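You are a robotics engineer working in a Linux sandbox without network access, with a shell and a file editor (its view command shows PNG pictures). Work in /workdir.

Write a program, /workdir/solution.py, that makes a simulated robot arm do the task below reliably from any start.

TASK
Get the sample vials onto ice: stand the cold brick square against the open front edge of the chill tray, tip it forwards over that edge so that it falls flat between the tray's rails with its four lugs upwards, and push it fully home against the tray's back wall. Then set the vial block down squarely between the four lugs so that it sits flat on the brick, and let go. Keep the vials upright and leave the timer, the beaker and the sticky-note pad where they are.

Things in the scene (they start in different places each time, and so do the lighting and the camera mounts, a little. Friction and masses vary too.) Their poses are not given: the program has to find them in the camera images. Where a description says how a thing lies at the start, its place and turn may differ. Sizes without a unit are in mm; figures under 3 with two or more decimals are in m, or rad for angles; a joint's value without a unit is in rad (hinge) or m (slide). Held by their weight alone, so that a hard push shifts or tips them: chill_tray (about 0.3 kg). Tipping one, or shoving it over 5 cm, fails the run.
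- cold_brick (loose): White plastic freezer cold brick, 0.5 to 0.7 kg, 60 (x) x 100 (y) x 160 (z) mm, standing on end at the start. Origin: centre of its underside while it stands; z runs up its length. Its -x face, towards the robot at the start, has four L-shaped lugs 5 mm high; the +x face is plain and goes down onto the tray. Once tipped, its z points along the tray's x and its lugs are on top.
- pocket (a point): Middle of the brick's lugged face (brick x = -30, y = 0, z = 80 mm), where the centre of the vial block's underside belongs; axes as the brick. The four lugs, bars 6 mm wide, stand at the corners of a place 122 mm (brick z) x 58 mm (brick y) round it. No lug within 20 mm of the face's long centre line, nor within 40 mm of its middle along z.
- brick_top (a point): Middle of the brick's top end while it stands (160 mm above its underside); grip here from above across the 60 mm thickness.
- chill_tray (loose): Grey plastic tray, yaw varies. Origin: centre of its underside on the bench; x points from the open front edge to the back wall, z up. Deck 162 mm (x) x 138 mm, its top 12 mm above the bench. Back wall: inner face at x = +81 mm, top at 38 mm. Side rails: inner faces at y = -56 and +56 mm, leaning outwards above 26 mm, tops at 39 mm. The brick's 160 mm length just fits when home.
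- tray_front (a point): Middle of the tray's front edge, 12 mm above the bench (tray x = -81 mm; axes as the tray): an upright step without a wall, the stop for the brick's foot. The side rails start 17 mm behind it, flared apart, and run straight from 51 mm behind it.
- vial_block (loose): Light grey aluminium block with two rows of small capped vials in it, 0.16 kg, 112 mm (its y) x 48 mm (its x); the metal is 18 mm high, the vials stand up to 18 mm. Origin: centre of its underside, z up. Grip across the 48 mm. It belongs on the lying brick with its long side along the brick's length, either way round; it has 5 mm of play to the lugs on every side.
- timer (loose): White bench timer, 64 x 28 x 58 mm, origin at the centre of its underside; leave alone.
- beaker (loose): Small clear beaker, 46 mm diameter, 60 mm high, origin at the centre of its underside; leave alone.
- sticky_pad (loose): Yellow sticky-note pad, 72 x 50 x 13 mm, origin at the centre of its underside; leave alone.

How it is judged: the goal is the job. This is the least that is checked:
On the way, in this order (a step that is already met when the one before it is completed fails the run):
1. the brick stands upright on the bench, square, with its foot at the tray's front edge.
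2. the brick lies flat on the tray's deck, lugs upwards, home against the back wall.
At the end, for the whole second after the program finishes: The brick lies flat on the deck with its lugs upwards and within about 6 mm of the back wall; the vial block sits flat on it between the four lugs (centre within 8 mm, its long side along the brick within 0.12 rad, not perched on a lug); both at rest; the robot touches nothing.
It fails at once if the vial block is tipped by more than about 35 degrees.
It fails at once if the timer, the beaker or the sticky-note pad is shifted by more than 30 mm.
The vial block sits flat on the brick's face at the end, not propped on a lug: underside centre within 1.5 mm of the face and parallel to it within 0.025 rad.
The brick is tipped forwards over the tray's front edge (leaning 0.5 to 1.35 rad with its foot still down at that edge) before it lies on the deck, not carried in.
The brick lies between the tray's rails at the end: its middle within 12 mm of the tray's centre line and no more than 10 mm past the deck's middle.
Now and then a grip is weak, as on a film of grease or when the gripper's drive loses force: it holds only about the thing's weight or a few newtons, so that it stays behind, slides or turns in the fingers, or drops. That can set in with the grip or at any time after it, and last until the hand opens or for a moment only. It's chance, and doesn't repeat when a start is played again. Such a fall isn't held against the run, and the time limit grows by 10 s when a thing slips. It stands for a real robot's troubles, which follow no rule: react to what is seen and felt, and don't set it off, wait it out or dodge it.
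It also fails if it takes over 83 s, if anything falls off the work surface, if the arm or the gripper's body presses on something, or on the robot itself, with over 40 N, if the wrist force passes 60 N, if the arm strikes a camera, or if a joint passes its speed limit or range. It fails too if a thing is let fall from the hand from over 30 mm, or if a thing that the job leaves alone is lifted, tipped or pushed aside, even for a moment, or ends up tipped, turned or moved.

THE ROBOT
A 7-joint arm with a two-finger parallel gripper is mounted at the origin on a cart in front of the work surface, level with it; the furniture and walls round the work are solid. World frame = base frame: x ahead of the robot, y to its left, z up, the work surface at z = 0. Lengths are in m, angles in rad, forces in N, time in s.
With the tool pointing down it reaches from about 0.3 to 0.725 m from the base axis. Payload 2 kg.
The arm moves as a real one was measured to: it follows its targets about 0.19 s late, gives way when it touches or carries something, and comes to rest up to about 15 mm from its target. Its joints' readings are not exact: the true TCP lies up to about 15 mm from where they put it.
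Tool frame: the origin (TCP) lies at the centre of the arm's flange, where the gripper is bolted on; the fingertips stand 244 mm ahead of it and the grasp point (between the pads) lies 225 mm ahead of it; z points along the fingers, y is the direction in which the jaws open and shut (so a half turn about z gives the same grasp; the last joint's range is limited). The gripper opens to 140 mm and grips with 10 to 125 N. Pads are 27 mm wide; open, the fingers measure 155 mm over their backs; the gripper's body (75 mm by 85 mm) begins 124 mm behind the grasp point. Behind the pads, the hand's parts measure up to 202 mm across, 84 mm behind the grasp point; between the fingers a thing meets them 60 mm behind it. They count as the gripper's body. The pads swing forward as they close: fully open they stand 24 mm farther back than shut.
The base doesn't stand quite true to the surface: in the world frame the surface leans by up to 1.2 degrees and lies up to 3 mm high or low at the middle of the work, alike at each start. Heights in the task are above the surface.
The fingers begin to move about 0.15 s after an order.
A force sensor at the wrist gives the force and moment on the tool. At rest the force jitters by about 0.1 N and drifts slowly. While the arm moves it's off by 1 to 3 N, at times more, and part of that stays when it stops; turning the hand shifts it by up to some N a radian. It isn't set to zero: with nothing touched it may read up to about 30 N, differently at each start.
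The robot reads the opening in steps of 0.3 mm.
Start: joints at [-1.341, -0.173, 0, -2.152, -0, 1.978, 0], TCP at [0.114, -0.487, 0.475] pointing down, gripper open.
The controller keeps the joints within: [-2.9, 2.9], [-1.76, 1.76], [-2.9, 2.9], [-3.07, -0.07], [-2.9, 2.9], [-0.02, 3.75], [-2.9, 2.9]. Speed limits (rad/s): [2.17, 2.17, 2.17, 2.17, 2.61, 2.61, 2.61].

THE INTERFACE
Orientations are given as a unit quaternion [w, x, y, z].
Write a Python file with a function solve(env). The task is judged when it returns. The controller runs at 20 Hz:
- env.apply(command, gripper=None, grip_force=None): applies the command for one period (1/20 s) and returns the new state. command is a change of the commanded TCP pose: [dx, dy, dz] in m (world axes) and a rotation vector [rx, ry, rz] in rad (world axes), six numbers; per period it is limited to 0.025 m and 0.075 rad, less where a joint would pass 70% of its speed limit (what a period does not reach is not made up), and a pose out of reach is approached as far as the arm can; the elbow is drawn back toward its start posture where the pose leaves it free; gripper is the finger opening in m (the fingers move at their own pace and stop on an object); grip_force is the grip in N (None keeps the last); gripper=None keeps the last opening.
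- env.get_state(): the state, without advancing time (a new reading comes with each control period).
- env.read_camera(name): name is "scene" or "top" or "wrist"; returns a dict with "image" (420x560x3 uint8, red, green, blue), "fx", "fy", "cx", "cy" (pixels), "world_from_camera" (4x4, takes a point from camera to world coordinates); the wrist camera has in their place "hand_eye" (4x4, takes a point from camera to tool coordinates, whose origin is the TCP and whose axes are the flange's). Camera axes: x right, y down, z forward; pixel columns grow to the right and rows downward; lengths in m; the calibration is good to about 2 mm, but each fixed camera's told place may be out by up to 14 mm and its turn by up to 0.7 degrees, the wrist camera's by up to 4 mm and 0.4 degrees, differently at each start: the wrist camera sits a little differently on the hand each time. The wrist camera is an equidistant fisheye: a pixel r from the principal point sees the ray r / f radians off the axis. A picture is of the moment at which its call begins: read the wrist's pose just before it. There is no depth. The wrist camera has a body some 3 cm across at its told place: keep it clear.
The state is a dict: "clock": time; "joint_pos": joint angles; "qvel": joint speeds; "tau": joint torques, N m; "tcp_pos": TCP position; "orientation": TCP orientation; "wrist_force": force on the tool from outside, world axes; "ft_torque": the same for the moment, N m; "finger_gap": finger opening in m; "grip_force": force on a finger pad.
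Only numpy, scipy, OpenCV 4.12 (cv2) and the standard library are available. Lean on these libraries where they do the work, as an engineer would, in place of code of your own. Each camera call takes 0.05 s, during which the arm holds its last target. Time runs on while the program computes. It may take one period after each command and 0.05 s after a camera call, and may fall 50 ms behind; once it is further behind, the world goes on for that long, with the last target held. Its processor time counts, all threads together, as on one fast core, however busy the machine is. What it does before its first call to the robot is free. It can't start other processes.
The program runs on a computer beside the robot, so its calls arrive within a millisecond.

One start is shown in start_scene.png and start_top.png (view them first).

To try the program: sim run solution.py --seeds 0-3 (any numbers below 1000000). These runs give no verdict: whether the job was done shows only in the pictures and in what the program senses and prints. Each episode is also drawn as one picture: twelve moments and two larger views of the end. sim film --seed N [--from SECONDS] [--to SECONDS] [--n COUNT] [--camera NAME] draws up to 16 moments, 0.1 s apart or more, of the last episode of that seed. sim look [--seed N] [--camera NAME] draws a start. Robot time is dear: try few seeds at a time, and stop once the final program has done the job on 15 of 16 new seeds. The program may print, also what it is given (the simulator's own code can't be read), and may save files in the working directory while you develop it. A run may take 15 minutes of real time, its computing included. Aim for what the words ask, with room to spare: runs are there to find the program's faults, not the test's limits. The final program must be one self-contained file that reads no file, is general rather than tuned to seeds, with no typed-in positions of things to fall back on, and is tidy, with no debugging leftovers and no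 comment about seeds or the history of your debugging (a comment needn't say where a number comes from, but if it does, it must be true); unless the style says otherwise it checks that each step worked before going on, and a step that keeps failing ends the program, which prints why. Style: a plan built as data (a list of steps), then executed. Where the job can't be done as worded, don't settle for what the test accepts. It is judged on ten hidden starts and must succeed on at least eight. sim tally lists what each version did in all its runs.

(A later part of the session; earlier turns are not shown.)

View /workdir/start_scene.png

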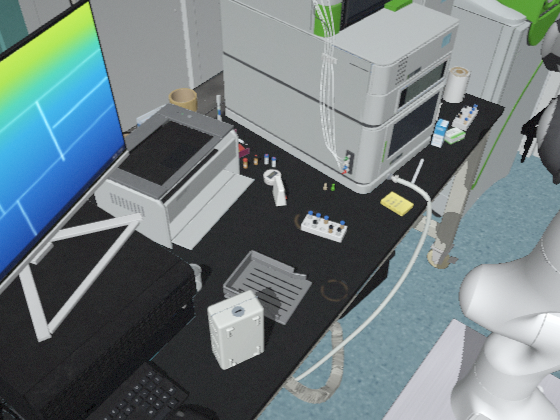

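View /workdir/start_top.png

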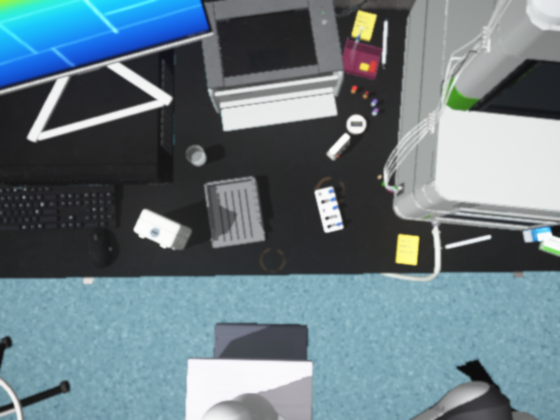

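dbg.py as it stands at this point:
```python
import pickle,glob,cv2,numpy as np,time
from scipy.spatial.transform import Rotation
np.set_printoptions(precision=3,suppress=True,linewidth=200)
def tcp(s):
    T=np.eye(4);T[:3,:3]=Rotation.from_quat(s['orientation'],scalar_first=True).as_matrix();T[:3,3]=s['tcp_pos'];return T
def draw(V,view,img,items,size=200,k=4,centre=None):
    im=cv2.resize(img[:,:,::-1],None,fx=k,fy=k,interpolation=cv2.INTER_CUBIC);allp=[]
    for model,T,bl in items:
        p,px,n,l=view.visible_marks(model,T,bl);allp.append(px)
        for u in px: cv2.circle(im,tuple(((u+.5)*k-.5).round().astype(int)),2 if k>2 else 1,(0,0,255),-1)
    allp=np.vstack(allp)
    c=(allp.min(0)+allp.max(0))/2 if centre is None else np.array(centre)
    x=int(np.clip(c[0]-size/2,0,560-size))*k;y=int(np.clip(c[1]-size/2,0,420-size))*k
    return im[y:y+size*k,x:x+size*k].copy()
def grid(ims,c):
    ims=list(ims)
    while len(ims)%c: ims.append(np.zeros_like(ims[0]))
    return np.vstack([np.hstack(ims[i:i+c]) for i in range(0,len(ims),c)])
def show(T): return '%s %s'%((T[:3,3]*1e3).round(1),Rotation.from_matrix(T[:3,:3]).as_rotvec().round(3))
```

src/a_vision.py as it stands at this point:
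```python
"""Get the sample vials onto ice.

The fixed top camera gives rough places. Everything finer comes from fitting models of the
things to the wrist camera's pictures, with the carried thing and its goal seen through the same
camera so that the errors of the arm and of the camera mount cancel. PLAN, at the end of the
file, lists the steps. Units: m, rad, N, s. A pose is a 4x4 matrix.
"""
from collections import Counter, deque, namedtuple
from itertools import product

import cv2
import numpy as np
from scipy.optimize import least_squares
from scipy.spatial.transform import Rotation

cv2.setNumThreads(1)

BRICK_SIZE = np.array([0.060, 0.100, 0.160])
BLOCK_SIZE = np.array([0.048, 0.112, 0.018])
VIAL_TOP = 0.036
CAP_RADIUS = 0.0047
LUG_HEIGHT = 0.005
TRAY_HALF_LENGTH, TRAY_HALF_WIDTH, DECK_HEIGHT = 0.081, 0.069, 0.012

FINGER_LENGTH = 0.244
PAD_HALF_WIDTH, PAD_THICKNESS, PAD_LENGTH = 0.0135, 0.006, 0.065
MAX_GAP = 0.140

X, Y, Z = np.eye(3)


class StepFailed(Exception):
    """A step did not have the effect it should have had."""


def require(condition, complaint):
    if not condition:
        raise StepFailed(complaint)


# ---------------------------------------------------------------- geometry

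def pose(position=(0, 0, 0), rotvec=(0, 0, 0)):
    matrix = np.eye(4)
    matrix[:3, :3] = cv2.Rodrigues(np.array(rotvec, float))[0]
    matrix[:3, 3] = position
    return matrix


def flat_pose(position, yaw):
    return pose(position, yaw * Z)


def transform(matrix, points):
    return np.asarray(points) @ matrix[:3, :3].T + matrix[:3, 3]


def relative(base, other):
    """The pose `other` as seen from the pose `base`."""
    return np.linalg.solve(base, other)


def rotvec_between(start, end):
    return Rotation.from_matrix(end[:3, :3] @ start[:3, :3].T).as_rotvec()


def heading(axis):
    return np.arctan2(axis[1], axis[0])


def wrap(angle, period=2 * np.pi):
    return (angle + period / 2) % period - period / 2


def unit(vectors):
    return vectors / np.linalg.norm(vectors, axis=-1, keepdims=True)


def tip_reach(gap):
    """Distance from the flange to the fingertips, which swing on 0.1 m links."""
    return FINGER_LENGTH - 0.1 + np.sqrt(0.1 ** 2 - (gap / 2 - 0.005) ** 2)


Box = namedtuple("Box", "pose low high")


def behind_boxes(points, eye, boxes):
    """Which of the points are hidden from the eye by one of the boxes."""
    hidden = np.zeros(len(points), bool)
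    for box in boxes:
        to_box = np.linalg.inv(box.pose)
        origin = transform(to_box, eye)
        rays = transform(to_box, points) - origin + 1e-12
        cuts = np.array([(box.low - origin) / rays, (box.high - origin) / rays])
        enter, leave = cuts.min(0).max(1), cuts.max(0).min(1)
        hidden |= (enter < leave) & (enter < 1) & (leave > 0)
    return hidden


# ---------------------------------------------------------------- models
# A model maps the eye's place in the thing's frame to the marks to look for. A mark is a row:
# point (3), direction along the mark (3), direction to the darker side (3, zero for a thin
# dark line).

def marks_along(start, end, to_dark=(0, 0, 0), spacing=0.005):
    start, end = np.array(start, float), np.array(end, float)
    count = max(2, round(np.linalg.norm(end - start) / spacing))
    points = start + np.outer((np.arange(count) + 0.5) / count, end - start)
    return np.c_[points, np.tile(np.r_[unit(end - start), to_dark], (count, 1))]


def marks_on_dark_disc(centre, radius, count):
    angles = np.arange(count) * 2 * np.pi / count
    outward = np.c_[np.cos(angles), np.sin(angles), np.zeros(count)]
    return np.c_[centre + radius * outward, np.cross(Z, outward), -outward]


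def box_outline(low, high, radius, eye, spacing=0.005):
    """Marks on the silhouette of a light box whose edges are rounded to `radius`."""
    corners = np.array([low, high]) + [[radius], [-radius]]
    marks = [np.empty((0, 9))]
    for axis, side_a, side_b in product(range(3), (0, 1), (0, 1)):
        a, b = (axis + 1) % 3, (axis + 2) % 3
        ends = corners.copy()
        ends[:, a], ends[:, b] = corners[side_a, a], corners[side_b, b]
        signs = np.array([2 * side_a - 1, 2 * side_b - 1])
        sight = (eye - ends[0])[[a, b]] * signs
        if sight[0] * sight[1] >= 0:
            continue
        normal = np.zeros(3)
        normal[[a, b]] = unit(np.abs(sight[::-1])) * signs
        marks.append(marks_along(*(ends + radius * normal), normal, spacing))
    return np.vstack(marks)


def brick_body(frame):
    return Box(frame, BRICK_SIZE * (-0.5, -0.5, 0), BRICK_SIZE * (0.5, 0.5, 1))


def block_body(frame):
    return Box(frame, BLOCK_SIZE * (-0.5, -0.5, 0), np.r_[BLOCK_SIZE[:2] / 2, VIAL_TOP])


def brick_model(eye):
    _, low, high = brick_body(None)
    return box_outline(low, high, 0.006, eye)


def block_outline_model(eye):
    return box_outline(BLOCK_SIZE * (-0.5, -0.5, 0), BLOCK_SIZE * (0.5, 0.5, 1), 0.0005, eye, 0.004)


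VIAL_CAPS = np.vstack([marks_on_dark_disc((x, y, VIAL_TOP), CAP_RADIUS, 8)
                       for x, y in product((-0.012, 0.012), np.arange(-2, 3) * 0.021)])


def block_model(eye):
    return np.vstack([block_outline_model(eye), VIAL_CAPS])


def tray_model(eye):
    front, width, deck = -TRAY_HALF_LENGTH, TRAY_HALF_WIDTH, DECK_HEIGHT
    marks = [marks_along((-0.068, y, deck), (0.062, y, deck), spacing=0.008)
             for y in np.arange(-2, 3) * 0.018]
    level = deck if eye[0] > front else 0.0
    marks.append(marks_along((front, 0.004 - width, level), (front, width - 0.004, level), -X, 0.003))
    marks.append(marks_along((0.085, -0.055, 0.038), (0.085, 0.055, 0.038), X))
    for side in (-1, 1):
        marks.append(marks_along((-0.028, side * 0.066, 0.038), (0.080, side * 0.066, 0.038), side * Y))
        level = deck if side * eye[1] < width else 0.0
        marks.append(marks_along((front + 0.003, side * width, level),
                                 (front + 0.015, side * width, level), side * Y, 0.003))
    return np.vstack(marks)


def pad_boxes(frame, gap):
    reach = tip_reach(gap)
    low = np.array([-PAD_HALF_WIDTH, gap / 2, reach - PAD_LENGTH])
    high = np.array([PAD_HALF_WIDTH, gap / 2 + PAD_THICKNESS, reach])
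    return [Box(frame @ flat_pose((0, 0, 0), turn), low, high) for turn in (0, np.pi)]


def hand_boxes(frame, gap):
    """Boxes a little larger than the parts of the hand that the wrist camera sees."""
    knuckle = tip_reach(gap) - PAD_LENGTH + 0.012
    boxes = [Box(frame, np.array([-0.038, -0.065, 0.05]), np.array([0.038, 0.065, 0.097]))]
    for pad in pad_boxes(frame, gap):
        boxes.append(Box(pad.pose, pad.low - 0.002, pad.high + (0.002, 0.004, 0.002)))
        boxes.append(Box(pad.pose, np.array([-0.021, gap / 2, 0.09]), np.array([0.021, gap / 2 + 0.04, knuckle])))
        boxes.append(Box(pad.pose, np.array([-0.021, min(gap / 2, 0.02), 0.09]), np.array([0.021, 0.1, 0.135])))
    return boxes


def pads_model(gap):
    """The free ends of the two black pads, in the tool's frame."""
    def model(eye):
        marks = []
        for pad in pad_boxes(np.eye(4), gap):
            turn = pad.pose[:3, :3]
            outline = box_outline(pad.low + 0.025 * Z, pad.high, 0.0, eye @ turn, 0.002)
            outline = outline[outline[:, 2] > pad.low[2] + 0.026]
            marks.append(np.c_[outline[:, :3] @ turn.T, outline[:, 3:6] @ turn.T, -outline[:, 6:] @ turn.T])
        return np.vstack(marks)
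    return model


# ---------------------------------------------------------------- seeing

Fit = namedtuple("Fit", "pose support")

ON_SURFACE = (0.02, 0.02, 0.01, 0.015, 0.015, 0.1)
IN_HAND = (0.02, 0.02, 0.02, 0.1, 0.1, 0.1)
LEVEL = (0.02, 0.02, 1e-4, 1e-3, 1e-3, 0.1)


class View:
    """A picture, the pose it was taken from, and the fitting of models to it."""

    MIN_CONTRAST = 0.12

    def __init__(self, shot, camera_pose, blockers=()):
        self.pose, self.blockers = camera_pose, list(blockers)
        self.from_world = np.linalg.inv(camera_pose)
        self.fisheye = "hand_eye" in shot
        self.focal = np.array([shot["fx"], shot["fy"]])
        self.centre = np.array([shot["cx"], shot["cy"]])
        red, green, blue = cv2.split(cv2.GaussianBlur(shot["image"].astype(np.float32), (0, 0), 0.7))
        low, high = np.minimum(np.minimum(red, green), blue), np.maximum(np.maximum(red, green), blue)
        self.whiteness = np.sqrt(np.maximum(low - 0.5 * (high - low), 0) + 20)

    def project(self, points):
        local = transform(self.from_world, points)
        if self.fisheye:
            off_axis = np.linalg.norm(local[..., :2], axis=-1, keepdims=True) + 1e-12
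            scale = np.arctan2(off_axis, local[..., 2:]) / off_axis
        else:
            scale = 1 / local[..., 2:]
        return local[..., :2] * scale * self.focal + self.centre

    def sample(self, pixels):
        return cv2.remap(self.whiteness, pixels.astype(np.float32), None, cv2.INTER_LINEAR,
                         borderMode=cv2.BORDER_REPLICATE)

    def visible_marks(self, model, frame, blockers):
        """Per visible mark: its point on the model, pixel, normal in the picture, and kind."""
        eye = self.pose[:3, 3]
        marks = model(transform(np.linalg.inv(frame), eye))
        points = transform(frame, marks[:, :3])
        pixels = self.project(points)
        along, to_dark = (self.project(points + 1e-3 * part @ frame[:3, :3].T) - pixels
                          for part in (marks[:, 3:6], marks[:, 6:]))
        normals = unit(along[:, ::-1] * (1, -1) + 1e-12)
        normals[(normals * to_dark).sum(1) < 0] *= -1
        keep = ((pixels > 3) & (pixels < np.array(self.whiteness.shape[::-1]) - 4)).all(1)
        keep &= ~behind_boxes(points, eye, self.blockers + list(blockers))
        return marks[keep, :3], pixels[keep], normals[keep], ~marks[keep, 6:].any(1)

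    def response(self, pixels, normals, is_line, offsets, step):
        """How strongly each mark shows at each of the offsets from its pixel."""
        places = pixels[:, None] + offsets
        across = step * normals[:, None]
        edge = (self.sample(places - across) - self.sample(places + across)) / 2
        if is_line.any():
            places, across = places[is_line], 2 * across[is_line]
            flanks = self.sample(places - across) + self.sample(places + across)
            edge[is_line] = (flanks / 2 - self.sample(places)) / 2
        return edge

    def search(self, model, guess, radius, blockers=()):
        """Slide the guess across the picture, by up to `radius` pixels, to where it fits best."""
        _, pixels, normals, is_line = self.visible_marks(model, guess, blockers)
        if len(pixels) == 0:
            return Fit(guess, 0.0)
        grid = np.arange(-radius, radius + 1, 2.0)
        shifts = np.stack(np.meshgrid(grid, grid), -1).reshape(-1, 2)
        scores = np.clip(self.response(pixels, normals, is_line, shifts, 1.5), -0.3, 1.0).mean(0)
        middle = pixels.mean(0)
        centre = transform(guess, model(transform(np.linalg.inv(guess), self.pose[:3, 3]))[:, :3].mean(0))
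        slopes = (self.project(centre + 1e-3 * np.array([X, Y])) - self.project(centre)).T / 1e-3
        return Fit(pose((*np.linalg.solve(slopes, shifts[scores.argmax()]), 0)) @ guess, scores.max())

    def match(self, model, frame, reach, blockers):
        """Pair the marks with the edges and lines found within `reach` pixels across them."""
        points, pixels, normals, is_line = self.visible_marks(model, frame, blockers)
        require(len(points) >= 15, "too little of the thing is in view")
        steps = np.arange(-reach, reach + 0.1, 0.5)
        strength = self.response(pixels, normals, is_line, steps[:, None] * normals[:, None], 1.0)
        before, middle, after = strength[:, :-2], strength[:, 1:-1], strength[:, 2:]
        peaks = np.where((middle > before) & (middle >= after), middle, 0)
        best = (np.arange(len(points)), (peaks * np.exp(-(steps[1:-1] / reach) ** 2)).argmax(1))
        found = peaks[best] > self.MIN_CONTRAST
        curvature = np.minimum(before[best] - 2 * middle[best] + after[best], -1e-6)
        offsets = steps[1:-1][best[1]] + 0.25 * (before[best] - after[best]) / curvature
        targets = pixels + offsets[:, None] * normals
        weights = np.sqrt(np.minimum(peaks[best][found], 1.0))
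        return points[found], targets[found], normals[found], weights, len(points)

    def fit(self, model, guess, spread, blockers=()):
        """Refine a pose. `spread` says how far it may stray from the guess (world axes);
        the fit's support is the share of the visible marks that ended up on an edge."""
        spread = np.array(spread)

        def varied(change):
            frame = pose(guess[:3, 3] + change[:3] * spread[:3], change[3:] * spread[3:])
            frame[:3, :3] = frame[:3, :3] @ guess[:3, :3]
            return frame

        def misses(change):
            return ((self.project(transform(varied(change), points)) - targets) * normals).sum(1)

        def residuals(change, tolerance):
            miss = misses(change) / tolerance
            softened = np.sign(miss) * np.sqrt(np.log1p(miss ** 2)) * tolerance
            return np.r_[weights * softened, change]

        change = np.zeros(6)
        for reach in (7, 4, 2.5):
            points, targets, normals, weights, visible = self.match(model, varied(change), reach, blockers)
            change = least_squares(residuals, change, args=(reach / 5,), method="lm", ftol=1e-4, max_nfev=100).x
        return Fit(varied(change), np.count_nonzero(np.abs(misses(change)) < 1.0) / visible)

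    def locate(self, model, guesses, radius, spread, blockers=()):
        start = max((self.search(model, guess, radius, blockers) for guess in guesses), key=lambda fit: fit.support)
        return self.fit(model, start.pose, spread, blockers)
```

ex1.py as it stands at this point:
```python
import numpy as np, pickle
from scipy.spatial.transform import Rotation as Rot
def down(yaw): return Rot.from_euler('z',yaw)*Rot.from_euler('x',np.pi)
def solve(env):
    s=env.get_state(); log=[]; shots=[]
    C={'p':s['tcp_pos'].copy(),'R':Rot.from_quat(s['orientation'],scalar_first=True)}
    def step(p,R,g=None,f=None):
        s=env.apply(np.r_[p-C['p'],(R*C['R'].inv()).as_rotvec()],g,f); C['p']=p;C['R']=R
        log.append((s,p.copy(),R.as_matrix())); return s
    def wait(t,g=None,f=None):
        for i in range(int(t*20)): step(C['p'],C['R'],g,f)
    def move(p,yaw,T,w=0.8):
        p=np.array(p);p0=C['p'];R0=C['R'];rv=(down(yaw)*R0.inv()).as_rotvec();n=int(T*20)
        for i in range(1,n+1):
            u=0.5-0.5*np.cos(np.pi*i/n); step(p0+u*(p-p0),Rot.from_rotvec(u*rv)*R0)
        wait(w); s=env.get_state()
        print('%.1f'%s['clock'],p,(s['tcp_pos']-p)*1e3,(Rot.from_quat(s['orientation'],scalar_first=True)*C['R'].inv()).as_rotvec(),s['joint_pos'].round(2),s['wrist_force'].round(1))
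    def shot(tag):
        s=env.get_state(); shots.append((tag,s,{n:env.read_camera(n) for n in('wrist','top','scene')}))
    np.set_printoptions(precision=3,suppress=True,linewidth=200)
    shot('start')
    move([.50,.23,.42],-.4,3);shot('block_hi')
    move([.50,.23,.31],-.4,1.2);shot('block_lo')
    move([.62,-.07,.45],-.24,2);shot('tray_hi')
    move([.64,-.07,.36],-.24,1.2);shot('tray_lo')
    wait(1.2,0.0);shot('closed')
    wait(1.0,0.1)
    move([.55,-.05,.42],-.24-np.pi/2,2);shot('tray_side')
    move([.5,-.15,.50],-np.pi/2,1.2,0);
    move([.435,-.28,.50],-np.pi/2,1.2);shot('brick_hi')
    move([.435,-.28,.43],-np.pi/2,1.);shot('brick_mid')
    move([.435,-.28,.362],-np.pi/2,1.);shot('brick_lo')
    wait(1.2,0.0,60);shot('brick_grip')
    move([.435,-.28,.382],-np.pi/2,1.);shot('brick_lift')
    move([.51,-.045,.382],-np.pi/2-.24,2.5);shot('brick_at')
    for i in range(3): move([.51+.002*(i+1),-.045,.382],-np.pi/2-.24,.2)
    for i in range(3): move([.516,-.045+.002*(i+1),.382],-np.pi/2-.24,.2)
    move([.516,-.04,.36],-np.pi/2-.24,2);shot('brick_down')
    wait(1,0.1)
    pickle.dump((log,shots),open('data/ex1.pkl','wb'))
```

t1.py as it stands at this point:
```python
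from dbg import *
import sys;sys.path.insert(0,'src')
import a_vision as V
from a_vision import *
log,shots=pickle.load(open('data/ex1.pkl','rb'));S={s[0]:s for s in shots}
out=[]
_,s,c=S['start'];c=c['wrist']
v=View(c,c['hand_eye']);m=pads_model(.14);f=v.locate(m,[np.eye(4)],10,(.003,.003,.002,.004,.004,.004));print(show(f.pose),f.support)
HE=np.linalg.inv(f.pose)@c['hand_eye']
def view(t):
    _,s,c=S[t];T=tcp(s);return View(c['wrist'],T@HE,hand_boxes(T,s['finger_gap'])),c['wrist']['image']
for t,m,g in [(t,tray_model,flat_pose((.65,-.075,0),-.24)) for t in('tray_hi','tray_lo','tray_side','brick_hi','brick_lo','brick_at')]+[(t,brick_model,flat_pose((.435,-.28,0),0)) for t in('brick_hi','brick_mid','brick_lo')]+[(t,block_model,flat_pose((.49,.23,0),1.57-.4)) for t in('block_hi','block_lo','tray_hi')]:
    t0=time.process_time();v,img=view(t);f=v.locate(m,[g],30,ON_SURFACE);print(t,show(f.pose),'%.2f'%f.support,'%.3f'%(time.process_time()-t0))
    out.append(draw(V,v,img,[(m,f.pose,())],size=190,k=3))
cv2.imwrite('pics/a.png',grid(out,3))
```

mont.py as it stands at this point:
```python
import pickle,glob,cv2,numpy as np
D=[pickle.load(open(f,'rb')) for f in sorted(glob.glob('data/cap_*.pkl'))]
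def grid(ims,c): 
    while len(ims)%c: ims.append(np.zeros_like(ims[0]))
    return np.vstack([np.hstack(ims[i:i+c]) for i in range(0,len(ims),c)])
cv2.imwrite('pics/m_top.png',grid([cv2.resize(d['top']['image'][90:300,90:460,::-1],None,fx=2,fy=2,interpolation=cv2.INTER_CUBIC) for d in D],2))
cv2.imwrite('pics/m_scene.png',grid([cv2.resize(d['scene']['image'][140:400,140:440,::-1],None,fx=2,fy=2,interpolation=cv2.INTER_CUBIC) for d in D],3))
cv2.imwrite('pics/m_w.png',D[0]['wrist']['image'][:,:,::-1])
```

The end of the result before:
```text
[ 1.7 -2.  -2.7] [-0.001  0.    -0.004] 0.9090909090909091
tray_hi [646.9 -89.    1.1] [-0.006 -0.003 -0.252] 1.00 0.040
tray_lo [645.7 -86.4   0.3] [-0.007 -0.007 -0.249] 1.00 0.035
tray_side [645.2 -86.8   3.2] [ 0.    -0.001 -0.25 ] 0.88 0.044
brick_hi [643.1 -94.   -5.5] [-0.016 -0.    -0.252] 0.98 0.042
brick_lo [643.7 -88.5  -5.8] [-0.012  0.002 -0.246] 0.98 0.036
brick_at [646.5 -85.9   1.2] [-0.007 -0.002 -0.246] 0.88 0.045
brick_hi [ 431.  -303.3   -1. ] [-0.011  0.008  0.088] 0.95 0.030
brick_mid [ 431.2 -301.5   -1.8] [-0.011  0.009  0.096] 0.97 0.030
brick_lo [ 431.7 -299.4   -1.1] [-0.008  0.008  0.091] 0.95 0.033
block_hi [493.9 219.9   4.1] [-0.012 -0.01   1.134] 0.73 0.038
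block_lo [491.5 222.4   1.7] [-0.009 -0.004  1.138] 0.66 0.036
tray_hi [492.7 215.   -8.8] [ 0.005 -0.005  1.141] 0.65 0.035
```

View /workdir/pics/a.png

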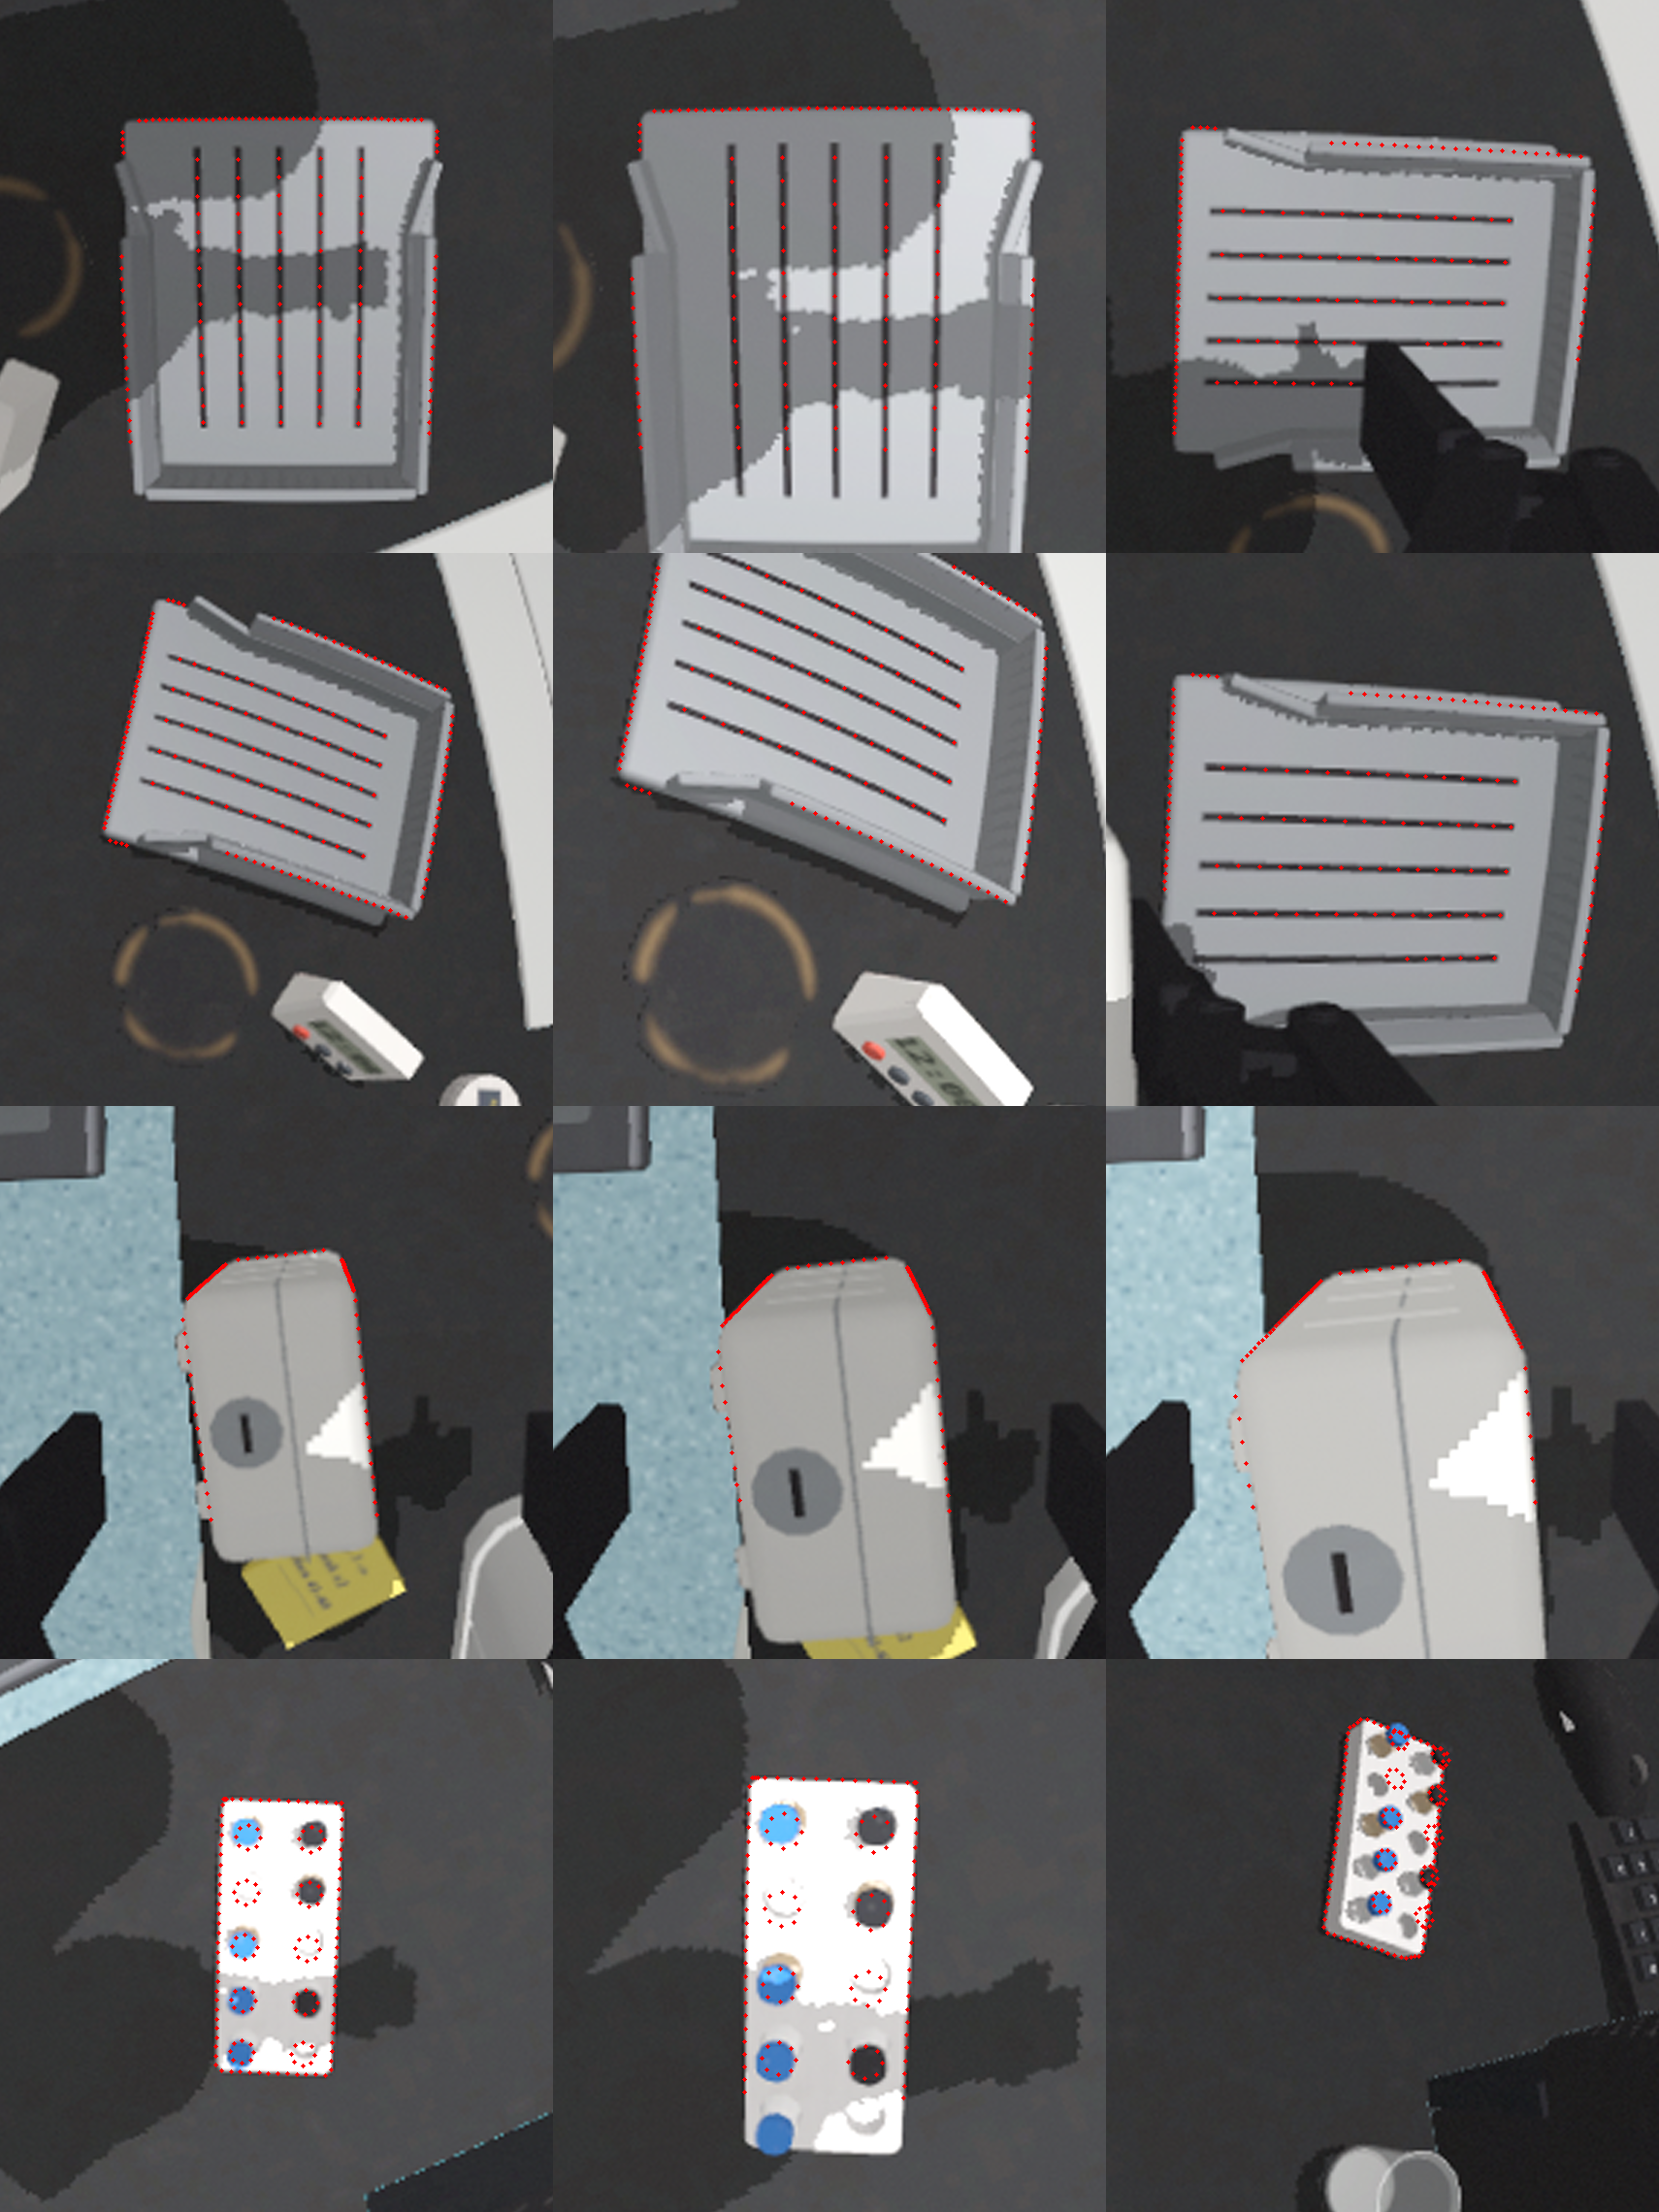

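```bash
cd /workdir; python3 - <<'E'
import re
s=open('src/a_vision.py').read()
a=s.index('    knuckle = tip_reach');b=s.index('    return boxes')
s=s[:a]+'''    knuckle = tip_reach(gap) - PAD_LENGTH + 0.008
    boxes = [Box(frame, np.array([-0.020, -0.065, 0.05]), np.array([0.038, 0.065, 0.090]))]
    for pad in pad_boxes(frame, gap):
        boxes.append(Box(pad.pose, pad.low - 0.0015, pad.high + (0.0015, 0.003, 0.0015)))
        boxes.append(Box(pad.pose, np.array([-0.020, gap / 2, 0.09]), np.array([0.020, gap / 2 + 0.035, knuckle])))
        boxes.append(Box(pad.pose, np.array([-0.020, gap / 4, 0.09]), np.array([0.020, 0.09, 0.115])))
'''+s[b:]
open('src/a_vision.py','w').write(s)
E
cat > t2.py <<'E'
exec(open('t1.py').read().split('for t,m,g')[0])
for t in ('start','brick_hi','brick_grip','closed'):
    v,img=view(t);u,w=np.meshgrid(np.arange(560),np.arange(420));d=np.stack([u-v.centre[0],w-v.centre[1]],-1).reshape(-1,2)/v.focal;th=np.linalg.norm(d,axis=1,keepdims=True)
    P=transform(v.pose,np.c_[d/th*np.sin(th),np.cos(th)]);h=behind_boxes(P,v.pose[:3,3],v.blockers).reshape(420,560)
    im=img[:,:,::-1].copy();im[h,2]=np.minimum(im[h,2].astype(int)+90,255);out.append(im)
cv2.imwrite('pics/a.png',grid(out,2))
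for t in('block_hi','block_lo','tray_hi','tray_lo'):
    v,img=view(t);f=v.locate(block_outline_model,[flat_pose((.49,.23,0),1.57-.4)],30,ON_SURFACE);print(t,show(f.pose))
    for x,y in product((-0.012, 0.012), np.arange(-2, 3) * 0.021):
        try:
            for r in (0.0052,):
                mk=marks_on_dark_disc((0,0,0),r,24)
                g=v.fit(lambda e:mk,f.pose@pose((x,y,.036)),(.003,.003,1e-5,1e-4,1e-4,1e-4))
                if g.support>.6: print('   ',x,y,(relative(f.pose,g.pose)[:3,3]*1e3).round(1),g.support)
        except Exception as e: pass
E
python3 t2.py
```

View /workdir/pics/a.png

```text
[ 1.7 -2.  -2.7] [-0.001  0.    -0.004] 0.9090909090909091
block_hi [494.1 219.7   3.3] [0.002 0.003 1.136]
    -0.012 -0.042 [-13.2 -42.5  36. ] 1.0
    -0.012 -0.021 [-13.2 -20.8  36. ] 1.0
    -0.012 0.0 [-13.    1.3  36. ] 1.0
    -0.012 0.042 [-13.   44.8  36. ] 1.0
    0.012 -0.021 [ 12.8 -20.8  36. ] 1.0
    0.012 0.021 [12.5 23.5 36. ] 1.0
    0.012 0.042 [12.7 44.9 36. ] 1.0
block_lo [491.8 222.3   1.6] [0.002 0.001 1.138]
    -0.012 -0.042 [-12.8 -42.7  36. ] 0.7916666666666666
    -0.012 -0.021 [-13.2 -21.3  36. ] 1.0
    -0.012 0.0 [-13.1   0.8  36. ] 1.0
    -0.012 0.042 [-13.2  44.7  36. ] 1.0
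    0.012 -0.042 [ 12.9 -37.2  36. ] 0.625
    0.012 -0.021 [ 12.8 -21.3  36. ] 1.0
    0.012 0.021 [12.6 23.1 36. ] 0.875
    0.012 0.042 [12.6 44.8 36. ] 1.0
tray_hi [492.7 214.9  -8.5] [-0.004 -0.002  1.137]
    -0.012 -0.042 [-12.9 -43.6  36. ] 0.9166666666666666
    -0.012 -0.021 [-12.9 -21.8  36. ] 0.9166666666666666
    -0.012 0.0 [-13.    0.1  36. ] 1.0
    -0.012 0.021 [-21.   14.6  36. ] 1.0
    -0.012 0.042 [-13.5  44.   36. ] 0.7916666666666666
    0.012 -0.021 [ 11.5 -23.1  36. ] 0.7083333333333334
    0.012 0.021 [11.3 20.5 36. ] 0.7083333333333334
    0.012 0.042 [11.6 42.2 36. ] 0.75
tray_lo [490.7 216.9  -8.2] [-0.004 -0.001  1.143]
    -0.012 -0.042 [-12.6 -43.8  36. ] 0.7916666666666666
    -0.012 -0.021 [-12.7 -21.7  36. ] 0.75
    -0.012 0.0 [-12.9   0.1  36. ] 0.8333333333333334
    0.012 -0.021 [ 11.1 -23.8  36. ] 0.75
    0.012 0.021 [11.1 19.4 36. ] 0.75
    0.012 0.042 [11.  41.3 36. ] 0.75
```

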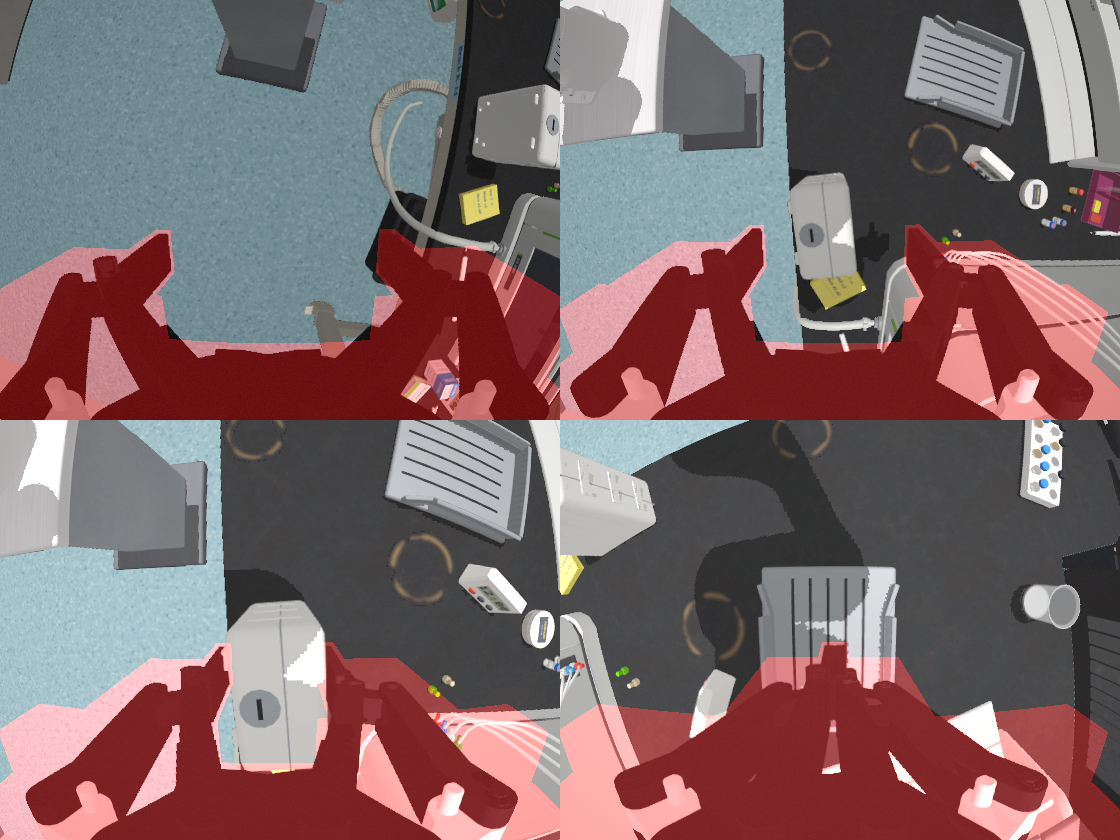

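```bash
cd /workdir; python3 - <<'E'
s=open('src/a_vision.py').read()
s=s.replace("CAP_RADIUS = 0.0047","CAP_RADIUS = 0.0053").replace("product((-0.012, 0.012), np.arange(-2, 3) * 0.021)","product((-0.013, 0.013), np.arange(-2, 3) * 0.022)")
s=s.replace("PAD_LENGTH + 0.008","PAD_LENGTH + 0.004").replace("np.array([-0.020, gap / 2, 0.09]), np.array([0.020, gap / 2 + 0.035, knuckle])","np.array([-0.019, gap / 2, 0.09]), np.array([0.019, gap / 2 + 0.03, knuckle])")
s=s.replace('''cv2.split(cv2.GaussianBlur(shot["image"].astype(np.float32), (0, 0), 0.7))''','''cv2.split(shot["image"].astype(np.float32))''')
s=s.replace("self.whiteness = np.sqrt(np.maximum(low - 0.5 * (high - low), 0) + 20)","self.whiteness = cv2.GaussianBlur(np.sqrt(np.maximum(low - 0.5 * (high - low), 0) + 20), (0, 0), 0.7)")
s=s.replace("        middle = pixels.mean(0)\n","")
s+='''
    def rectangles(self, size, height, count):
        """The likeliest poses, within the arm's reach, of a light rectangle at the given height."""
        cell, border = 0.004, 0.012
        xs, ys = np.arange(0.22, 0.85, cell), np.arange(-0.52, 0.52, cell)
        grid = np.stack(np.meshgrid(xs, ys, [height], indexing="ij"), -1)[:, :, 0]
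        plan_view = self.sample(self.project(grid))
        half = int((np.hypot(*size) / 2 + border) / cell)
        offsets = np.stack(np.meshgrid(*[np.arange(-half, half + 1) * cell] * 2, indexing="ij"), -1)
        yaws = np.radians(np.arange(-90, 90, 6))
        scores = []
        for yaw in yaws:
            outside = (np.abs(offsets @ flat_pose((0, 0, 0), yaw)[:2, :2]) - np.array(size) / 2).max(-1)
            inner, outer = (outside < 0) & (outside > -border), (outside >= 0) & (outside < border)
            scores.append(cv2.filter2D(plan_view, -1, inner / inner.sum() - outer / outer.sum()))
        best, best_yaw = np.max(scores, 0), yaws[np.argmax(scores, 0)]
        best[np.linalg.norm(grid[..., :2], axis=-1) > 0.75] = -np.inf
        poses = []
        for _ in range(count):
            peak = np.unravel_index(best.argmax(), best.shape)
            poses.append(flat_pose((*grid[peak][:2], 0), best_yaw[peak]))
            best[np.linalg.norm(grid - grid[peak], axis=-1) < 0.04] = -np.inf
        return poses


def find_roughly(top, scene, model, size, height):
    """The rectangle in the top picture that looks most like the model in both fixed pictures."""
    def likeness(guess):
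        return top.search(model, guess, 2).support * scene.search(model, guess, 14).support

    return top.fit(model, max(top.rectangles(size, height, 5), key=likeness), LEVEL)
'''
open('src/a_vision.py','w').write(s)
E
cat > t3.py <<'E'
from dbg import *
import sys;sys.path.insert(0,'src')
import a_vision as V
from a_vision import *
out=[]
for fn in sorted(glob.glob('data/cap_*.pkl')):
    d=pickle.load(open(fn,'rb'));t0=time.process_time()
    top,scene=(View(d[n],d[n]['world_from_camera']) for n in('top','scene'));it=[]
    for m,sz,h in((tray_model,(.166,.136),.02),(brick_model,(.06,.1),.16),(block_model,(.048,.112),.018)):
        f=find_roughly(top,scene,m,sz,h);it.append((m,f.pose,()))
        print(m.__name__,show(f.pose),'%.2f'%f.support,['%.2f*%.2f'%(top.search(m,g,2).support,scene.search(m,g,14).support) for g in top.rectangles(sz,h,5)])
    print('t',time.process_time()-t0)
    out.append(draw(V,top,d['top']['image'],it,size=300,k=2))
    c=d['wrist'];v=View(c,c['hand_eye']);f=v.locate(pads_model(.14),[np.eye(4)],10,(.003,.003,.002,.004,.004,.004));print(show(f.pose),f.support)
cv2.imwrite('pics/a.png',grid(out,3))
E
OMP_NUM_THREADS=1 python3 t3.py; python3 t1.py >/tmp/o; cat /tmp/o; python3 t3.py >/dev/null
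```

View /workdir/pics/a.png

```text
tray_model [542.7  39.8   0. ] [0.    0.    0.009] 0.78 ['0.82*0.73', '0.22*0.30', '0.22*0.11', '0.23*0.22', '0.37*0.53']
brick_model [ 545.  -164.9    0. ] [0.    0.    0.311] 0.85 ['1.00*0.92', '0.34*0.32', '0.21*0.36', '0.85*0.26', '0.72*0.31']
block_model [544.  178.7   0. ] [ 0.    -0.     1.306] 0.76 ['0.82*0.73', '0.35*0.28', '0.26*0.15', '0.49*0.53', '0.49*0.76']
t 0.9217089119999999
[2.1 3.1 0.6] [ 0.  0. -0.] 0.5818181818181818
tray_model [645.  -76.4   0. ] [ 0.     0.    -0.252] 0.80 ['0.76*0.75', '0.25*0.24', '0.26*0.23', '0.24*0.21', '0.19*0.21']
brick_model [ 435.6 -285.4    0. ] [0.    0.    0.111] 0.71 ['1.00*0.92', '0.54*0.33', '0.28*0.92', '0.80*0.78', '0.16*0.35']
block_model [492.4 226.8   0. ] [-0.    -0.     1.128] 0.66 ['0.82*0.79', '0.31*0.28', '0.49*0.73', '0.48*0.47', '0.27*0.21']
t 0.864485994
[ 1.7 -2.  -2.7] [-0.001  0.    -0.004] 0.9090909090909091
tray_model [607.2 -46.8   0. ] [-0.     0.    -0.061] 0.75 ['0.70*0.78', '0.20*0.17', '0.37*0.54', '0.27*0.23', '0.20*0.22']
brick_model [ 520.7 -203.9    0. ] [-0.     0.    -0.112] 0.87 ['0.99*0.99', '0.40*0.33', '0.18*0.33', '0.75*0.28', '0.63*0.35']
block_model [510.8 128.9   0. ] [0.    0.    1.432] 0.52 ['0.83*0.78', '0.35*0.31', '0.29*0.40', '0.27*0.13', '0.46*0.77']
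t 0.8355995059999999
[-0.7 -0.7 -2.5] [-0.001  0.001 -0.004] 0.9
tray_model [622.3   5.6   0. ] [ 0.     0.    -0.207] 0.72 ['0.71*0.81', '0.20*0.24', '0.24*0.22', '0.23*0.18', '0.36*0.85']
brick_model [ 503.9 -134.3    0. ] [ 0.     0.    -0.179] 0.84 ['1.00*1.00', '0.27*0.20', '0.75*0.31', '0.62*0.24', '0.44*0.32']
block_model [448.4 264.2   0. ] [ 0.    -0.     1.373] 0.76 ['0.85*0.75', '0.37*0.25', '0.26*0.29', '0.24*0.23', '0.46*0.43']
t 0.8577551910000003
[ 2.2 -1.   0.8] [-0.     0.001 -0.002] 0.7
tray_model [511.5 -31.    0. ] [ 0.     0.    -0.075] 0.96 ['0.81*0.74', '0.18*0.14', '0.16*0.27', '0.26*0.23', '0.21*0.33']
brick_model [414.1 276.    0. ] [ 0.     0.    -0.051] 0.81 ['0.97*1.00', '0.65*0.37', '0.26*0.43', '0.29*1.00', '0.56*0.35']
block_model [ 496.  -199.1    0. ] [ 0.    -0.     1.433] 0.77 ['0.82*0.82', '0.33*0.20', '0.46*0.77', '0.28*0.35', '0.48*0.86']
t 0.7926388759999998
[-1.5 -1.   1.1] [-0.     0.    -0.003] 0.9
tray_model [606.6  66.    0. ] [-0.     0.    -0.054] 0.78 ['0.63*0.77', '0.30*0.25', '0.18*0.12', '0.23*0.24', '0.31*0.51']
brick_model [454.  261.9   0. ] [-0.     0.    -0.172] 0.75 ['0.96*1.00', '0.77*0.34', '0.30*0.27', '0.32*0.34', '0.34*0.29']
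block_model [ 469.2 -157.7    0. ] [ 0.     0.    -1.216] 0.66 ['0.80*0.85', '0.33*0.25', '0.25*0.17', '0.47*0.88', '0.29*0.36']
t 0.8107732890000001
[-0.2 -1.9 -3.8] [-0.001  0.    -0.004] 0.8363636363636363
tray_model [575.2 -88.1   0. ] [-0.     0.    -0.116] 0.97 ['0.77*0.82', '0.25*0.27', '0.24*0.15', '0.35*0.55', '0.14*0.34']
brick_model [444.1 210.4   0. ] [-0.     0.    -0.523] 0.74 ['1.00*1.00', '0.56*0.34', '0.27*0.38', '0.34*0.30', '0.66*0.33']
block_model [ 509.7 -256.5    0. ] [ 0.    -0.     1.191] 0.71 ['0.83*0.85', '0.32*0.26', '0.29*0.41', '0.23*0.23', '0.40*0.35']
t 0.8279575360000004
[-3.6 -1.6  0.3] [ 0.     0.    -0.001] 0.9545454545454546
tray_model [593.2 -45.3   0. ] [-0.     0.    -0.128] 0.79 ['0.71*0.82', '0.24*0.17', '0.29*0.21', '0.18*0.18', '0.23*0.21']
brick_model [ 465.9 -299.4    0. ] [ 0.     0.    -0.031] 0.68 ['0.98*0.86', '0.35*0.30', '0.19*0.35', '0.42*0.27', '0.56*0.79']
block_model [509.5 166.1   0. ] [ 0.    -0.     1.213] 0.64 ['0.78*0.66', '0.30*0.29', '0.47*0.43', '0.45*0.64', '0.29*0.38']
t 0.8147671760000001
[-0.2  0.  -1.9] [-0.001  0.    -0.003] 0.8181818181818182
[ 1.7 -2.  -2.6] [-0.001  0.    -0.004] 0.8909090909090909
tray_hi [647.1 -89.1   2.2] [-0.007 -0.003 -0.251] 1.00 0.049
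tray_lo [646.  -86.4   1.3] [-0.006 -0.012 -0.248] 0.99 0.037
tray_side [645.3 -86.9   2.9] [ 0.002 -0.003 -0.25 ] 0.89 0.039
brick_hi [643.2 -93.9  -5.9] [-0.015  0.    -0.252] 0.98 0.037
brick_lo [643.8 -88.4  -6. ] [-0.012  0.003 -0.246] 0.98 0.033
brick_at [646.5 -86.    1.1] [-0.008 -0.002 -0.246] 0.90 0.037
brick_hi [ 430.9 -303.6   -2.7] [-0.013  0.008  0.087] 0.95 0.030
brick_mid [ 431.  -301.8   -2.7] [-0.011  0.01   0.092] 0.96 0.032
brick_lo [ 431.8 -299.7   -3. ] [-0.01   0.009  0.097] 0.94 0.039
block_hi [494.1 219.6   1.9] [-0.017 -0.013  1.136] 0.85 0.034
block_lo [491.9 222.3   1. ] [-0.01  -0.015  1.141] 0.82 0.034
tray_hi [492.5 216.  -10.4] [ 0.    -0.005  1.139] 0.71 0.035
```

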